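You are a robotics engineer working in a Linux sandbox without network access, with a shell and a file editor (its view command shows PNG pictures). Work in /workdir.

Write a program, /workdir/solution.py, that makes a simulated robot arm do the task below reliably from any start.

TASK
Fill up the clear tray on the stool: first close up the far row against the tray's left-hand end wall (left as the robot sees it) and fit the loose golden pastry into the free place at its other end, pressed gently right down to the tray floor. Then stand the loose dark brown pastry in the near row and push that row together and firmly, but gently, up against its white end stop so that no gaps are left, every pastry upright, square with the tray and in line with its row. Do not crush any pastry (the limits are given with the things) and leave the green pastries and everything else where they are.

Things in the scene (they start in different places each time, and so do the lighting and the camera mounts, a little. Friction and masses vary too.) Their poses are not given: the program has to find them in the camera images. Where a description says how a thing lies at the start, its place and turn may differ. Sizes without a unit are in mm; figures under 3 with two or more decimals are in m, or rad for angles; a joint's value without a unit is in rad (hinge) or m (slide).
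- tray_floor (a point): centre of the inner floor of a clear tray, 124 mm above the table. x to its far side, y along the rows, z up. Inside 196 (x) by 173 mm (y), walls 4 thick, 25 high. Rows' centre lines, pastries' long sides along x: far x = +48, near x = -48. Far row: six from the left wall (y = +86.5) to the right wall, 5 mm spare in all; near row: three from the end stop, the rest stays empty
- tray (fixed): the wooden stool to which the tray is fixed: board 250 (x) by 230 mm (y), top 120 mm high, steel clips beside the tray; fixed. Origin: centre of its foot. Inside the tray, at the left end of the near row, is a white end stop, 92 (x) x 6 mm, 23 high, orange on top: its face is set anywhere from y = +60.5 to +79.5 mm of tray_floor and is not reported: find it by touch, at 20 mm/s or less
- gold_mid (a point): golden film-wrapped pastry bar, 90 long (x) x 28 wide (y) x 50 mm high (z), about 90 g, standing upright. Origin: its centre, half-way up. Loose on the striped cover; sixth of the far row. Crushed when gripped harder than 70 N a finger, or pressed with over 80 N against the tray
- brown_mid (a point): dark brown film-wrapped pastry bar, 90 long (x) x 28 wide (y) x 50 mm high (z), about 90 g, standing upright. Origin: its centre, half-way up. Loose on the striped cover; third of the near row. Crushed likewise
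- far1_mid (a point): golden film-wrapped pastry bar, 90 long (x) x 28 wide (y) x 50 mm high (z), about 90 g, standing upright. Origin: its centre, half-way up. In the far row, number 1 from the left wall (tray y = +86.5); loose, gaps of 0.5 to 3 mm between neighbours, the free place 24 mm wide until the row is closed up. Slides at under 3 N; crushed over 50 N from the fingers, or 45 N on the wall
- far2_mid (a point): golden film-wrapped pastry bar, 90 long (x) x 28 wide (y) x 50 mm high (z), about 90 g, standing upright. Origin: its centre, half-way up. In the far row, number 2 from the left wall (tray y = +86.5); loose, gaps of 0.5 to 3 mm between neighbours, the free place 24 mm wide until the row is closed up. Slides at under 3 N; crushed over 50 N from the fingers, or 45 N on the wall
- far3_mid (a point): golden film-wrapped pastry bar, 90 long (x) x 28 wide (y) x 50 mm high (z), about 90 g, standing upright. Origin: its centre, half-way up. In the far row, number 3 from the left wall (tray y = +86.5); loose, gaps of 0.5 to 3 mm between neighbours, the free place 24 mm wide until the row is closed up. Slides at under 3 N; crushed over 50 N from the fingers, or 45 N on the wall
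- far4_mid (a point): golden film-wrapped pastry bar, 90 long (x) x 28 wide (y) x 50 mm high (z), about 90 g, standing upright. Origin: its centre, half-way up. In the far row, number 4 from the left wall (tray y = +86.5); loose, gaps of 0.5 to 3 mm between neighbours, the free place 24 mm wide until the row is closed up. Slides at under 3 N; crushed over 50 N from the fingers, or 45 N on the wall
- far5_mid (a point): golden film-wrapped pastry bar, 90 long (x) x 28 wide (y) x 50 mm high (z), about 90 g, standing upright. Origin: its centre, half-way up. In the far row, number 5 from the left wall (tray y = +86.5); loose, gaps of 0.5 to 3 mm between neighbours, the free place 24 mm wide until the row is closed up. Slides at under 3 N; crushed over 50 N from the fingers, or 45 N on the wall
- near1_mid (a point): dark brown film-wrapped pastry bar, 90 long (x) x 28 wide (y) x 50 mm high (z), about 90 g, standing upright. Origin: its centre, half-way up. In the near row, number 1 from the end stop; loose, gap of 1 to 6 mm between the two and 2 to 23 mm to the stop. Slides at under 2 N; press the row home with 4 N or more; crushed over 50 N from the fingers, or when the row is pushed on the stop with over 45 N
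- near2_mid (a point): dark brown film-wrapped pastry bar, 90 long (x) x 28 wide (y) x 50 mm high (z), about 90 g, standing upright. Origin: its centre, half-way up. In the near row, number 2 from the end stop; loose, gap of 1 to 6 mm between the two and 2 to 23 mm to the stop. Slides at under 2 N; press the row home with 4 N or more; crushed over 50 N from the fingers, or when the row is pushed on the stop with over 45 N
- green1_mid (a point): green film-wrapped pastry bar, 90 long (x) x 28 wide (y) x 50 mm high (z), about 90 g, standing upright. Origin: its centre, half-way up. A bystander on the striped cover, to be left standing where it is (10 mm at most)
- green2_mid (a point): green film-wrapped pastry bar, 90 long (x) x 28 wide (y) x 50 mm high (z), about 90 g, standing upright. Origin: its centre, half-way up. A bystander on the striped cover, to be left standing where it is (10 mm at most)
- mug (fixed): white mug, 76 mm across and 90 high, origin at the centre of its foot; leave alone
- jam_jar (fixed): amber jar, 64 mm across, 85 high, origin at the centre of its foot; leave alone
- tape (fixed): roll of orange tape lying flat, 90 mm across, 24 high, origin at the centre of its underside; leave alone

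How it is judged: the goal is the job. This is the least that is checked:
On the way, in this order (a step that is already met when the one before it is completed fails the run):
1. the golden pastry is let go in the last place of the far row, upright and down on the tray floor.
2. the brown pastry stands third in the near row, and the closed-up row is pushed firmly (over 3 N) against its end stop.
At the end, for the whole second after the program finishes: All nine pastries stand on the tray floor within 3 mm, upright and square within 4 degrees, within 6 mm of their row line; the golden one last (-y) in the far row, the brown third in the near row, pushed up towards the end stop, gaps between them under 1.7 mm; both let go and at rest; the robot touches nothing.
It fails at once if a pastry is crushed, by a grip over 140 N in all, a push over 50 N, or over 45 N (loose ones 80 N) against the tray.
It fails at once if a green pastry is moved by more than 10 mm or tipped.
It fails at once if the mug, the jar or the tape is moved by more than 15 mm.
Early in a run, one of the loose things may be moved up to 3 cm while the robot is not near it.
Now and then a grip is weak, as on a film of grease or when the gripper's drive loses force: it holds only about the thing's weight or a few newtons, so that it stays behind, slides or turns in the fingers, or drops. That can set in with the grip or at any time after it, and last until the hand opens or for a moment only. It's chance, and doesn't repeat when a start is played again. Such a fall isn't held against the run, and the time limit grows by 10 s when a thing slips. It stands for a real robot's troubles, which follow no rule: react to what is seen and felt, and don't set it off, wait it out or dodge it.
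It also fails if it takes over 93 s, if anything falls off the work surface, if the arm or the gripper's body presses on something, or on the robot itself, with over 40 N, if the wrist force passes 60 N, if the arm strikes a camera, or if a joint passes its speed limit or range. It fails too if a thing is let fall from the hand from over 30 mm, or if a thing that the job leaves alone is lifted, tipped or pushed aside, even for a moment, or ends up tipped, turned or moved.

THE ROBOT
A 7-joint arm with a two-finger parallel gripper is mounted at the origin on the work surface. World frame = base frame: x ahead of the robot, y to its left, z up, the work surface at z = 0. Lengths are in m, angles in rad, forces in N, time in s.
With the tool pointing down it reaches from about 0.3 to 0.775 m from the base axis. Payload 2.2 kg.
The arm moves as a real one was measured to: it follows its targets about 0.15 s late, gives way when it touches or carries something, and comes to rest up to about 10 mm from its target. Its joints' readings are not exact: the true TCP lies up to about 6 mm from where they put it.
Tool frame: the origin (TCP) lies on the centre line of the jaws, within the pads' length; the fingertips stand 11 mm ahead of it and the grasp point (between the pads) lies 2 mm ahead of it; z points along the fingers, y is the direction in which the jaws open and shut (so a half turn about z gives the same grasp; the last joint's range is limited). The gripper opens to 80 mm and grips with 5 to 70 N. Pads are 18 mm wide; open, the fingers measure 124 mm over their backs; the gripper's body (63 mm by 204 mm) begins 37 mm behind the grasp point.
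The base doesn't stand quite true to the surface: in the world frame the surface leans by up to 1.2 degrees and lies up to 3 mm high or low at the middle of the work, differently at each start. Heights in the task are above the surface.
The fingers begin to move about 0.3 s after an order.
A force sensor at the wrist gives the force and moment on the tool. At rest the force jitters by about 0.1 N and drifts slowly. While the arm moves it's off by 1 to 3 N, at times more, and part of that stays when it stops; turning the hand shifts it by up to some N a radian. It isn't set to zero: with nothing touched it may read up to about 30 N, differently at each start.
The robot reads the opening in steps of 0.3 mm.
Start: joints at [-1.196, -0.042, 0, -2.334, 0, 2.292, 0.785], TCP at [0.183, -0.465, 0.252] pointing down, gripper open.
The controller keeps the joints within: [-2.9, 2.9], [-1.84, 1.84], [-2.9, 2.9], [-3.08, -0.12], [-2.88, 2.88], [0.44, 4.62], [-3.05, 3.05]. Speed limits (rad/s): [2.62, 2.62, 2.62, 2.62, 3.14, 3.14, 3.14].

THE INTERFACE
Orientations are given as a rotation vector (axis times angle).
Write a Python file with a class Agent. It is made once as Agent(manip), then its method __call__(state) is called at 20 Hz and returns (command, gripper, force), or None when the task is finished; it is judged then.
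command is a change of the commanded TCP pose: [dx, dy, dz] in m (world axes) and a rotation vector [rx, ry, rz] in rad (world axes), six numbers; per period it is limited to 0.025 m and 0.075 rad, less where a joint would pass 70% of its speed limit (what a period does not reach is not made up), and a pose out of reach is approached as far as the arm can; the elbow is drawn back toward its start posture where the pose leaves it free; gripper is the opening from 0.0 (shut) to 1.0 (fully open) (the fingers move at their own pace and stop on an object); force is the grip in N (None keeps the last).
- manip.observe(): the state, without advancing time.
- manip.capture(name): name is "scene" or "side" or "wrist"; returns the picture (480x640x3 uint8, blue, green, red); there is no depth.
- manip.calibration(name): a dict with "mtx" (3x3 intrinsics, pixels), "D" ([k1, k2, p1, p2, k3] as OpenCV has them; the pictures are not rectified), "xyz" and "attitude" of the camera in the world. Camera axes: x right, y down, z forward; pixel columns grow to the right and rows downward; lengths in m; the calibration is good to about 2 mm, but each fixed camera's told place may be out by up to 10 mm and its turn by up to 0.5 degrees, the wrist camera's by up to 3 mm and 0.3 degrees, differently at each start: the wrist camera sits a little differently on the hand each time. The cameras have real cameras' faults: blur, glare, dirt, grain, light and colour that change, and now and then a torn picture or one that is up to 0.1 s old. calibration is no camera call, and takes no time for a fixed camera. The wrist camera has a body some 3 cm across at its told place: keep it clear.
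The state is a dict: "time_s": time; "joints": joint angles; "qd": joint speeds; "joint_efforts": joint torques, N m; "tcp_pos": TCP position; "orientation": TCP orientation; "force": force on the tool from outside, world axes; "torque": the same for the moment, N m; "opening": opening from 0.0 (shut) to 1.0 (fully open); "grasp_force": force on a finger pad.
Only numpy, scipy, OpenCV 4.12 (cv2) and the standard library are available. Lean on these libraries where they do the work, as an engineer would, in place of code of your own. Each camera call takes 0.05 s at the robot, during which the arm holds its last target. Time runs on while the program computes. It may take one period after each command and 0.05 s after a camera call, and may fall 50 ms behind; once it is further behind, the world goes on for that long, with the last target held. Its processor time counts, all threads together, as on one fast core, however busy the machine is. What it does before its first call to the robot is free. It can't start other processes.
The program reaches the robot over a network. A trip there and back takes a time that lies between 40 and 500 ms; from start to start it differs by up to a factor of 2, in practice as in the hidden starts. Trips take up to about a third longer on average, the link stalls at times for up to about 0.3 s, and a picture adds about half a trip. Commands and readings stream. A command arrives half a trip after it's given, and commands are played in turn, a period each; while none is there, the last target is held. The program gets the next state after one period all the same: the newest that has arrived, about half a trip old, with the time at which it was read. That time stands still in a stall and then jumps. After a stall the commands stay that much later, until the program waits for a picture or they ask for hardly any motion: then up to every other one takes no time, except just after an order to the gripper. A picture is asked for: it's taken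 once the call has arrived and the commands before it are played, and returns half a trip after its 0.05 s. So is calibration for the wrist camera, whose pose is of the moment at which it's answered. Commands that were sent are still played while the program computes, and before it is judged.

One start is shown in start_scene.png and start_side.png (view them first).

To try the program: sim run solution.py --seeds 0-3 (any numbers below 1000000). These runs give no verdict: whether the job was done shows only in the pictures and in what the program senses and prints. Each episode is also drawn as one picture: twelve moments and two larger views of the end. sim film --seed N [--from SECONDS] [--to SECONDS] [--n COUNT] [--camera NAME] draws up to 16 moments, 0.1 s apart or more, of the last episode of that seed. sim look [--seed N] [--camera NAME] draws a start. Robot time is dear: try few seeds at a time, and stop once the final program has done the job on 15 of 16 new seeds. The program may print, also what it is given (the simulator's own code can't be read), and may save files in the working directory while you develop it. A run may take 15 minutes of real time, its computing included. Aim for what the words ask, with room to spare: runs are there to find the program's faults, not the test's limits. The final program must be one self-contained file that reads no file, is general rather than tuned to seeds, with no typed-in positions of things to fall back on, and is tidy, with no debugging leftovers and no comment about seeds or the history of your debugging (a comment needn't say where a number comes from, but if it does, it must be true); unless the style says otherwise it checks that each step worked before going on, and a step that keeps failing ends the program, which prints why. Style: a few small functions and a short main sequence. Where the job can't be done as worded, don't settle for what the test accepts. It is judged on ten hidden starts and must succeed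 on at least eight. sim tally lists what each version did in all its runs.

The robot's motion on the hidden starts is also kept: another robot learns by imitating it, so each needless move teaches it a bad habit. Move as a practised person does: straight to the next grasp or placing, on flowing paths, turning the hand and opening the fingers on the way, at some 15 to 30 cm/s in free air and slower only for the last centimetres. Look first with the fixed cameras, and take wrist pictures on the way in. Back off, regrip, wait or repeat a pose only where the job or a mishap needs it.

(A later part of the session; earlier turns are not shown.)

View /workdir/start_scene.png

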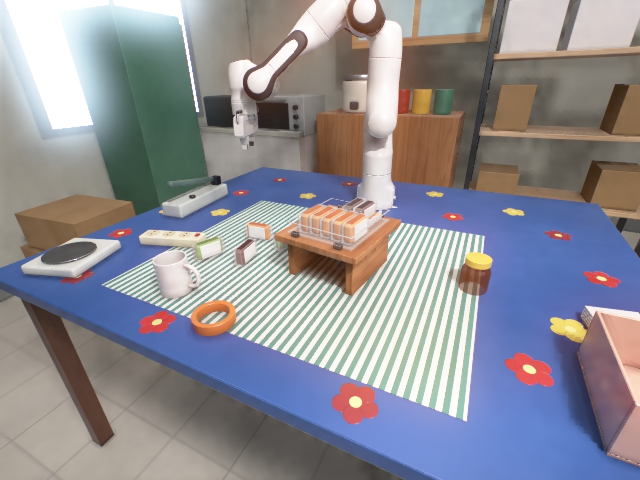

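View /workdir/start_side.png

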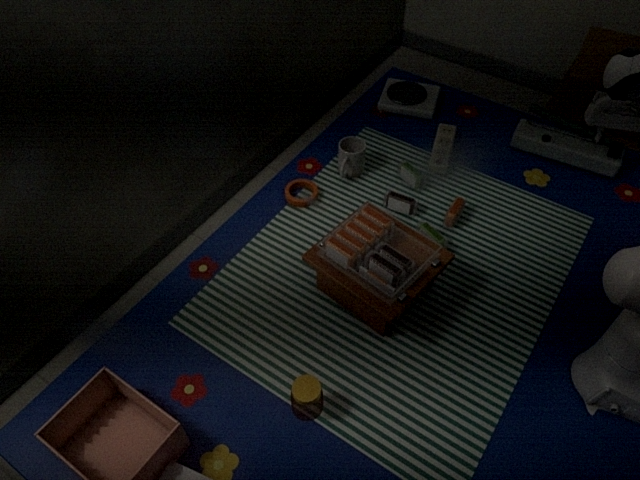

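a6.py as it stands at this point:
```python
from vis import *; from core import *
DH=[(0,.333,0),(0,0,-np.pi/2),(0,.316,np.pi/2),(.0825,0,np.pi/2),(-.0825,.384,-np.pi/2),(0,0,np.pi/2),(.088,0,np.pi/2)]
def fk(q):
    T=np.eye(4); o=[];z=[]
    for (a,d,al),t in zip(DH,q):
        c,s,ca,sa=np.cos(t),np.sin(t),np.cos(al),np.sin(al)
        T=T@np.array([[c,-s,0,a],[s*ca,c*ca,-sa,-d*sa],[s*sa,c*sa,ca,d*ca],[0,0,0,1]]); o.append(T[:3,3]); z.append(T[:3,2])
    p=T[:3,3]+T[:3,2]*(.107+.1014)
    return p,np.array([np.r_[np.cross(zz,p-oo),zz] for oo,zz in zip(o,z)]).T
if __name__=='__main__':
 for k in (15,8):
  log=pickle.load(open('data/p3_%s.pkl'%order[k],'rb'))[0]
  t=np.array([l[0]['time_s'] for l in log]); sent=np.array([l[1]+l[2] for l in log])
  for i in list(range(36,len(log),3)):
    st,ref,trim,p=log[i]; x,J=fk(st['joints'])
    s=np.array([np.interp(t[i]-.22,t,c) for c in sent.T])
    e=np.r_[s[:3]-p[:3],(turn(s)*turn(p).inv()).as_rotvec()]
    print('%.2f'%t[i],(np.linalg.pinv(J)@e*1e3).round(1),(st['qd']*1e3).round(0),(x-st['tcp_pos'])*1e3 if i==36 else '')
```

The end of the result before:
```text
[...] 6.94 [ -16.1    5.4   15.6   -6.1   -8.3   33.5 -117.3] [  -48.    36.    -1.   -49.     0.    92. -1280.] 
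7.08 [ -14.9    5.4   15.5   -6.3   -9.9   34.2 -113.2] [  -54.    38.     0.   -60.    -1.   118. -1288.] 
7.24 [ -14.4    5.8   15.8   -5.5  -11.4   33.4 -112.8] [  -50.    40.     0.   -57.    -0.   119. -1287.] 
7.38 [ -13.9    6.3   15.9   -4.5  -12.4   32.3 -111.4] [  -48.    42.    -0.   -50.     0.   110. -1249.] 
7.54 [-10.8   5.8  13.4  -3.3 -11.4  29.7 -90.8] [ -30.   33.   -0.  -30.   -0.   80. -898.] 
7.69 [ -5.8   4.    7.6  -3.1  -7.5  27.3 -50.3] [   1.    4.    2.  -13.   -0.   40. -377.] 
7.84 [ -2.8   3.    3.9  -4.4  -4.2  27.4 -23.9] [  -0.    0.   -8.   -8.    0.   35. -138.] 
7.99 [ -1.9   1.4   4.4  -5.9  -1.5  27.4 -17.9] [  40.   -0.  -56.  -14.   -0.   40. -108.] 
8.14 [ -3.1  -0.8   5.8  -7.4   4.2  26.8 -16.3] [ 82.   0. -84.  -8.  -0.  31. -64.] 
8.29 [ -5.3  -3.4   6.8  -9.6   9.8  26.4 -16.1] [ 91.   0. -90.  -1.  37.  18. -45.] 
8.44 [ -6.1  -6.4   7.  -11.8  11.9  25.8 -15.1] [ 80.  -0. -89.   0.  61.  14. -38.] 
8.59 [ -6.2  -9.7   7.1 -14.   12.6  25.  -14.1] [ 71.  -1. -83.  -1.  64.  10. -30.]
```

```bash
cd /workdir; cat > a7.py <<'E'
from a6 import *
Kq=np.diag([40,30,50,25,35,25,10.]); Kx=np.diag([750,750,750,15,15,15.])
for k in (15,8):
  log=pickle.load(open('data/p3_%s.pkl'%order[k],'rb'))[0]
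  t=np.array([l[0]['time_s'] for l in log]); sent=np.array([l[1]+l[2] for l in log])
  for i in list(range(36,len(log),3)):
    st,ref,trim,p=log[i]; x,J=fk(st['joints'])
    s=np.array([np.interp(t[i]-.2,t,c) for c in sent.T])
    e=np.r_[s[:3]-p[:3],(turn(s)*turn(p).inv()).as_rotvec()]
    print('%.2f'%t[i],(J.T@Kx@e+Kq@np.linalg.pinv(J)@e),(st['qd']*1e3).round(0),st['joint_efforts'])
E
python3 a7.py
```

```text
2.23 [-1.06  1.37 -1.33  2.74 -0.97 -0.84  0.8 ] [ 150.  239.   -0.  381.  -42. -221.  282.] [ -2.1  -31.61  -1.7   23.72  -0.3    1.7    0.3 ]
2.54 [-0.17 -0.2  -0.46  1.56 -1.04 -0.83  0.47] [  4.  21. -20.  35.   0. -37.   4.] [  0.74 -33.64   0.33  24.71  -0.19   1.77   0.4 ]
2.69 [ 0.   -0.06 -0.28  1.32 -1.01 -0.71  0.42] [ 70.  -1. -39.   8. -14. -21.  48.] [  1.36 -33.25   0.57  24.37  -0.25   1.72   0.36]
2.84 [ 1.65  0.05  1.3  -0.54 -0.7  -0.97  0.57] [193.  -0.   0. -26.  -0. -10. 226.] [  3.29 -33.68   2.61  22.32  -0.1    1.62   0.45]
2.99 [ 3.09 -1.44  2.75 -2.41 -0.2  -1.02  0.8 ] [ 384.  -15.   27. -171.   -0.   -2.  482.] [  2.8  -36.7    3.76  22.44   0.     2.28   0.42]
3.14 [ 1.59 -3.28  1.38 -1.93 -0.31  0.12  0.91] [ 380. -120.  105. -265.    0.    0.  591.] [  0.24 -37.07   1.54  23.35  -0.07   3.35   0.41]
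3.29 [ 0.89 -2.7   0.74 -1.84 -0.29  0.97  0.94] [ 334. -158.  110. -299.   -1.  146.  582.] [  0.2  -34.53   1.24  22.74   0.01   3.37   0.38]
3.44 [ 1.48 -1.99  1.36 -1.56 -0.05  1.31  0.96] [ 332. -100.  119. -266.   -1.  200.  594.] [  0.79 -33.23   1.51  22.68   0.15   3.32   0.4 ]
3.59 [ 1.67 -1.94  1.57 -0.81 -0.05  1.49  0.98] [ 349.  -24.  123. -187.   -0.  199.  615.] [  0.73 -32.99   1.38  22.76  -0.02   3.35   0.4 ]
3.74 [ 1.62 -1.73  1.49 -0.12 -0.29  1.65  0.99] [ 359.   -1.  112. -134.   -1.  177.  621.] [  0.75 -32.21   1.45  22.88  -0.29   3.37   0.38]
3.89 [ 1.81 -0.35  1.62  0.36 -0.46  1.92  1.01] [371.   1. 100. -95. -43. 153. 638.] [  0.8  -29.87   1.48  22.76  -0.35   3.36   0.36]
4.04 [ 2.02  1.37  1.73  0.81 -0.55  2.19  1.02] [388. 103.  86.   2. -81. 146. 656.] [  0.63 -28.62   1.43  22.53  -0.37   3.4    0.38]
4.19 [ 2.22  1.42  1.79  2.56 -0.64  2.46  1.04] [ 403.  192.   60.   51. -111.  155.  656.] [  0.72 -29.85   1.85  24.2   -0.37   3.46   0.38]
4.34 [ 2.31  1.32  1.68  3.75 -0.73  2.56  1.04] [ 416.  271.   22.  199. -130.   73.  629.] [  0.25 -31.23   1.88  24.05  -0.37   3.44   0.35]
4.49 [ 0.56  0.9  -0.18  3.85 -1.04  2.35  0.88] [ 300.  252.    1.  222. -108.    6.  443.] [ -1.87 -33.14  -0.29  23.92  -0.39   3.36   0.31]
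4.64 [-1.67 -0.29 -2.22  3.41 -1.32  1.91  0.58] [134. 118. -95. 121. -26.  -0. 121.] [ -1.95 -34.56  -0.82  23.94  -0.35   3.26   0.25]
4.79 [-0.07 -0.48 -0.51  2.84 -0.91  1.79  0.4 ] [  78.   26. -136.   52.   -1.    0.   -0.] [  0.85 -34.49   1.65  23.76  -0.1    3.23   0.28]
5.10 [ 0.9   0.07  0.65  2.47 -0.37  1.99  0.14] [ 74.   5. -60.  10.   1.   1.   0.] [  0.1  -34.53   1.04  23.71   0.22   3.33   0.24]
5.25 [ 0.71  0.07  0.54  2.44 -0.32  2.01  0.04] [ 48.   2. -52.   4.  -0.  -0.   0.] [  0.58 -34.5    1.    23.72   0.32   3.44   0.01]
5.40 [ 0.93  0.36  1.03  2.14 -0.32  2.02 -0.62] [  63.   19.  -65.    0.   -1.   34. -261.] [  0.3  -34.22   0.83  23.29   0.43   3.42  -0.55]
5.55 [ 1.11  0.95  1.68  1.36 -0.51  2.   -1.84] [   5.   57.  -39.    1.    1.   62. -847.] [ -0.14 -34.2    0.59  22.53   0.65   3.4   -0.59]
5.70 [ 1.6   0.95  2.56  0.79 -0.55  1.92 -2.68] [   -0.    83.   -49.    -1.    -0.    75. -1180.] [ -0.36 -35.08   1.17  22.22   0.86   3.44  -0.48]
5.85 [ 1.58  0.57  2.79  0.59 -0.49  1.83 -2.93] [    1.    72.   -39.   -15.    -1.    77. -1262.] [ -0.97 -35.77   1.27  22.09   0.97   3.45  -0.43]
6.00 [ 1.21  0.48  2.57  0.52 -0.45  1.79 -3.  ] [  -22.    52.   -18.   -31.     0.    74. -1285.] [ -1.72 -35.89   1.14  22.1    1.     3.41  -0.4 ]
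6.15 [ 1.17  0.67  2.6   0.44 -0.4   1.75 -3.02] [  -51.    51.    -0.   -33.    -1.    72. -1298.] [ -1.62 -35.74   1.28  21.91   1.04   3.41  -0.45]
6.30 [ 1.44  0.77  2.93  0.44 -0.35  1.73 -3.02] [  -51.    58.     0.   -28.     0.    69. -1299.] [ -1.44 -35.91   1.81  21.8    1.11   3.4   -0.44]
6.45 [ 1.59  0.79  3.12  0.46 -0.37  1.68 -3.02] [  -46.    63.     0.   -19.    -0.    65. -1290.] [ -1.49 -36.12   2.16  21.67   1.05   3.4   -0.42]
6.60 [ 1.65  0.69  3.13  0.53 -0.35  1.63 -2.85] [  -39.    60.     1.   -11.     1.    56. -1136.] [ -1.29 -36.56   2.41  21.76   0.96   3.41  -0.28]
6.75 [ 1.47  0.23  2.65  0.74 -0.01  1.56 -1.97] [ -12.   34.    1.   -1.    1.   35. -653.] [ -0.94 -37.15   2.26  21.8    1.15   3.41  -0.26]
6.90 [ 0.95  0.    1.74  0.7   0.43  1.48 -0.93] [   1.    1.   -1.   -5.    0.   23. -220.] [ -0.5  -37.01   1.6   21.54   1.3    3.37  -0.27]
7.05 [ 1.08 -0.16  1.7   0.45  0.61  1.42 -0.52] [   3.    0.  -15.  -17.    0.   37. -101.] [  0.5  -37.42   1.5   21.39   1.34   3.34  -0.38]
7.20 [ 1.41 -0.7   2.06  0.47  0.72  1.38 -0.44] [ 59.  -1. -61. -19.   8.  41. -69.] [  0.7  -38.1    1.67  21.53   1.52   3.32  -0.36]
7.35 [ 1.22 -1.31  1.9   0.52  0.74  1.31 -0.38] [ 83.   0. -76. -11.  18.  31. -38.] [  0.51 -38.8    1.46  21.55   1.51   3.39  -0.33]
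7.50 [ 1.   -1.9   1.7   0.5   0.75  1.21 -0.33] [ 81.   0. -78.  -3.  20.  17. -21.] [  0.38 -39.55   1.23  21.56   1.54   3.42  -0.37]
7.65 [ 0.92 -2.46  1.66  0.42  0.78  1.11 -0.3 ] [ 73.  -3. -77.  -1.  23.   8. -15.] [  0.4  -40.31   1.19  21.5    1.47   3.43  -0.33]
2.33 [-0.38  1.32 -0.66  3.29 -0.81 -0.73  0.88] [ 175.  253.    0.  412.  -38. -235.  312.] [ -1.47 -31.53  -1.01  23.67  -0.31   1.67   0.33]
2.69 [ 0.02 -0.21 -0.27  1.51 -1.01 -0.81  0.46] [  4.  11. -10.  24.  -0. -30.   8.] [  1.35 -33.67   0.9   24.69  -0.15   1.72   0.39]
2.84 [-0.05 -0.02 -0.33  1.26 -1.04 -0.72  0.42] [ 61.  -1. -38.   8. -16. -18.  31.] [  1.62 -33.38   0.9   24.4   -0.24   1.74   0.33]
2.99 [ 2.4  -0.31  2.07 -0.78 -0.51 -1.13  0.49] [160.  -1.   1. -15.  -0. -27. 137.] [  3.9  -34.4    2.96  22.5   -0.08   1.66   0.4 ]
3.14 [ 4.99 -2.32  4.72 -3.39  0.31 -1.65  0.61] [ 359.  -67.   19. -204.    0.   -1.  329.] [  3.79 -37.75   4.61  22.61   0.19   2.03   0.38]
3.29 [ 3.94 -3.88  3.85 -3.47  0.46 -0.81  0.66] [ 367. -229.  109. -349.    0.    0.  431.] [  1.16 -37.01   2.2   23.36   0.29   2.92   0.37]
3.44 [ 3.1  -2.9   3.1  -3.26  0.69  0.44  0.67] [ 323. -274.  119. -378.   -1.   83.  420.] [  0.71 -33.41   1.4   22.79   0.61   3.37   0.35]
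3.58 [ 3.85 -2.03  3.9  -2.88  1.28  0.95  0.7 ] [ 317. -212.  130. -352.    0.  174.  428.] [  1.31 -31.61   1.62  22.69   1.01   3.38   0.4 ]
3.74 [ 4.4  -2.02  4.48 -1.88  1.76  1.24  0.73] [ 338. -127.  143. -270.   -0.  187.  459.] [  1.32 -30.94   1.3   22.94   1.23   3.35   0.39]
3.89 [ 4.59 -2.    4.67 -1.04  2.01  1.4   0.76] [ 349.  -65.  144. -185.    0.  167.  476.] [  1.27 -30.29   1.17  22.94   1.44   3.38   0.34]
4.04 [ 4.76 -1.73  4.85 -0.4   2.1   1.55  0.78] [ 355.   -4.  140. -109.   -0.  149.  487.] [  1.28 -29.68   1.08  22.78   1.43   3.43   0.36]
4.19 [ 5.78 -0.85  5.91  0.21  2.22  1.82  0.83] [361.  -0. 131. -76.  -0. 134. 492.] [  1.39 -28.14   1.09  22.88   1.24   3.43   0.4 ]
4.34 [4.98 0.78 5.1  0.83 1.68 2.14 0.81] [370.  32. 122. -21.   0. 118. 497.] [  1.24 -25.8    1.03  22.72   0.9    3.41   0.32]
4.48 [4.77 1.83 4.89 1.97 1.02 2.45 0.83] [379. 127. 102.   9.   0. 159. 495.] [  1.19 -25.72   1.13  23.95   0.21   3.45   0.35]
4.64 [ 4.5   1.87  4.47  3.84 -0.    2.76  0.85] [396. 250.  74. 173. -58.  91. 502.] [  1.29 -26.91   1.57  24.36  -0.43   3.53   0.36]
4.79 [ 4.72  2.28  4.38  4.35 -0.45  2.8   0.86] [ 422.  335.   44.  292. -154.   27.  526.] [  1.52 -28.22   2.37  24.12  -0.42   3.5    0.37]
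4.94 [ 4.93  2.59  4.16  4.74 -0.69  2.82  0.86] [ 452.  393.    5.  373. -190.    1.  519.] [  1.5  -29.93   3.06  24.06  -0.35   3.41   0.4 ]
5.09 [ 4.9   2.83  3.61  5.01 -0.92  2.55  0.85] [ 448.  438.    0.  439. -203.    2.  495.] [  1.46 -31.97   3.23  24.06  -0.35   3.03   0.4 ]
5.24 [ 3.5   2.73  1.74  4.91 -1.31  1.74  0.8 ] [ 418.  445.  -23.  467. -182.    1.  416.] [  0.12 -34.48   1.93  23.9   -0.36   2.33   0.31]
5.39 [-0.02  1.14 -1.51  4.   -1.61  0.31  0.6 ] [ 320.  307. -154.  340.  -80.  -16.  182.] [ -1.71 -37.55   1.36  24.04  -0.3    1.69   0.3 ]
5.54 [-0.97 -0.6  -1.93  3.08 -1.39 -0.39  0.42] [ 156.  107. -184.  174.   -1.  -93.   -0.] [  0.07 -39.09   3.06  24.28  -0.22   1.76   0.25]
5.69 [ 0.92 -0.31  0.08  2.26 -0.84 -0.5   0.26] [ 120.   15. -145.   92.    0. -102.   -0.] [  1.9  -38.47   4.17  23.9    0.12   1.79   0.17]
6.04 [ 0.79  0.35  0.37  1.48 -0.3  -0.45  0.02] [ 26.  -0. -30.   3.   0.  -9.  -0.] [  0.83 -38.49   2.88  24.08   0.43   1.74   0.04]
6.19 [ 1.25  0.39  1.11  1.36 -0.13 -0.38 -0.35] [ 67.   0. -71.  -1.  -1.  -2. -60.] [  1.37 -38.39   3.24  23.78   0.73   1.76  -0.53]
6.34 [ 1.25  1.18  1.78  0.5  -0.38 -0.32 -1.67] [  41.   22.  -51.   -0.    0.    1. -589.] [  0.59 -37.99   2.62  23.06   0.86   1.86  -0.58]
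6.49 [ 1.38  1.75  2.46 -0.22 -0.82  0.03 -2.88] [   -0.    55.   -37.    -1.    -1.    -0. -1059.] [  0.31 -38.32   2.81  22.63   0.69   2.33  -0.56]
6.64 [ 1.43  1.37  2.77 -0.15 -1.1   0.68 -3.34] [   -0.    63.   -35.    -2.    -1.     0. -1221.] [ -0.25 -39.1    3.16  22.5    0.61   2.88  -0.41]
6.79 [ 1.    1.02  2.47  0.11 -1.34  1.41 -3.47] [  -14.    46.   -17.   -18.     0.     2. -1259.] [ -1.02 -39.37   3.01  22.43   0.31   3.42  -0.45]
6.94 [ 0.77  1.09  2.25  0.11 -1.54  1.8  -3.51] [  -48.    36.    -1.   -49.     0.    92. -1280.] [ -1.03 -39.12   3.19  22.2    0.16   3.44  -0.49]
7.08 [ 1.05  1.09  2.5   0.12 -1.61  1.85 -3.53] [  -54.    38.     0.   -60.    -1.   118. -1288.] [ -0.79 -39.26   3.74  22.2    0.07   3.37  -0.44]
7.24 [ 1.27  1.02  2.71  0.19 -1.68  1.84 -3.55] [  -50.    40.     0.   -57.    -0.   119. -1287.] [ -0.78 -39.38   4.2   22.15  -0.02   3.37  -0.45]
7.38 [ 1.39  0.97  2.79  0.27 -1.71  1.8  -3.49] [  -48.    42.    -0.   -50.     0.   110. -1249.] [ -0.77 -39.55   4.54  22.12  -0.1    3.39  -0.36]
7.54 [ 1.46  0.54  2.55  0.59 -1.36  1.74 -2.72] [ -30.   33.   -0.  -30.   -0.   80. -898.] [ -0.35 -40.05   4.65  22.25   0.1    3.38  -0.25]
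7.69 [ 1.    0.04  1.58  0.91 -0.73  1.65 -1.4 ] [   1.    4.    2.  -13.   -0.   40. -377.] [ -0.16 -40.21   3.76  22.16   0.35   3.43  -0.29]
7.84 [ 0.78  0.09  1.06  0.76 -0.33  1.58 -0.67] [  -0.    0.   -8.   -8.    0.   35. -138.] [  0.7  -40.04   3.12  21.86   0.67   3.34  -0.36]
7.99 [ 1.35 -0.05  1.65  0.69 -0.05  1.55 -0.54] [  40.   -0.  -56.  -14.   -0.   40. -108.] [  1.51 -40.41   3.49  21.91   1.08   3.43  -0.37]
8.14 [ 1.62 -0.38  2.08  0.72  0.33  1.49 -0.44] [ 82.   0. -84.  -8.  -0.  31. -64.] [  1.34 -40.85   3.36  21.98   1.41   3.4   -0.42]
8.29 [ 1.44 -0.76  2.1   0.76  0.63  1.42 -0.35] [ 91.   0. -90.  -1.  37.  18. -45.] [  1.01 -41.33   2.98  22.02   1.51   3.4   -0.34]
8.44 [ 1.28 -1.22  2.02  0.83  0.74  1.35 -0.3 ] [ 80.  -0. -89.   0.  61.  14. -38.] [  1.03 -42.04   2.82  22.12   1.57   3.4   -0.35]
8.59 [ 1.24 -1.79  2.03  0.97  0.78  1.3  -0.26] [ 71.  -1. -83.  -1.  64.  10. -30.] [  1.1  -42.84   2.74  22.38   1.51   3.4   -0.36]
```

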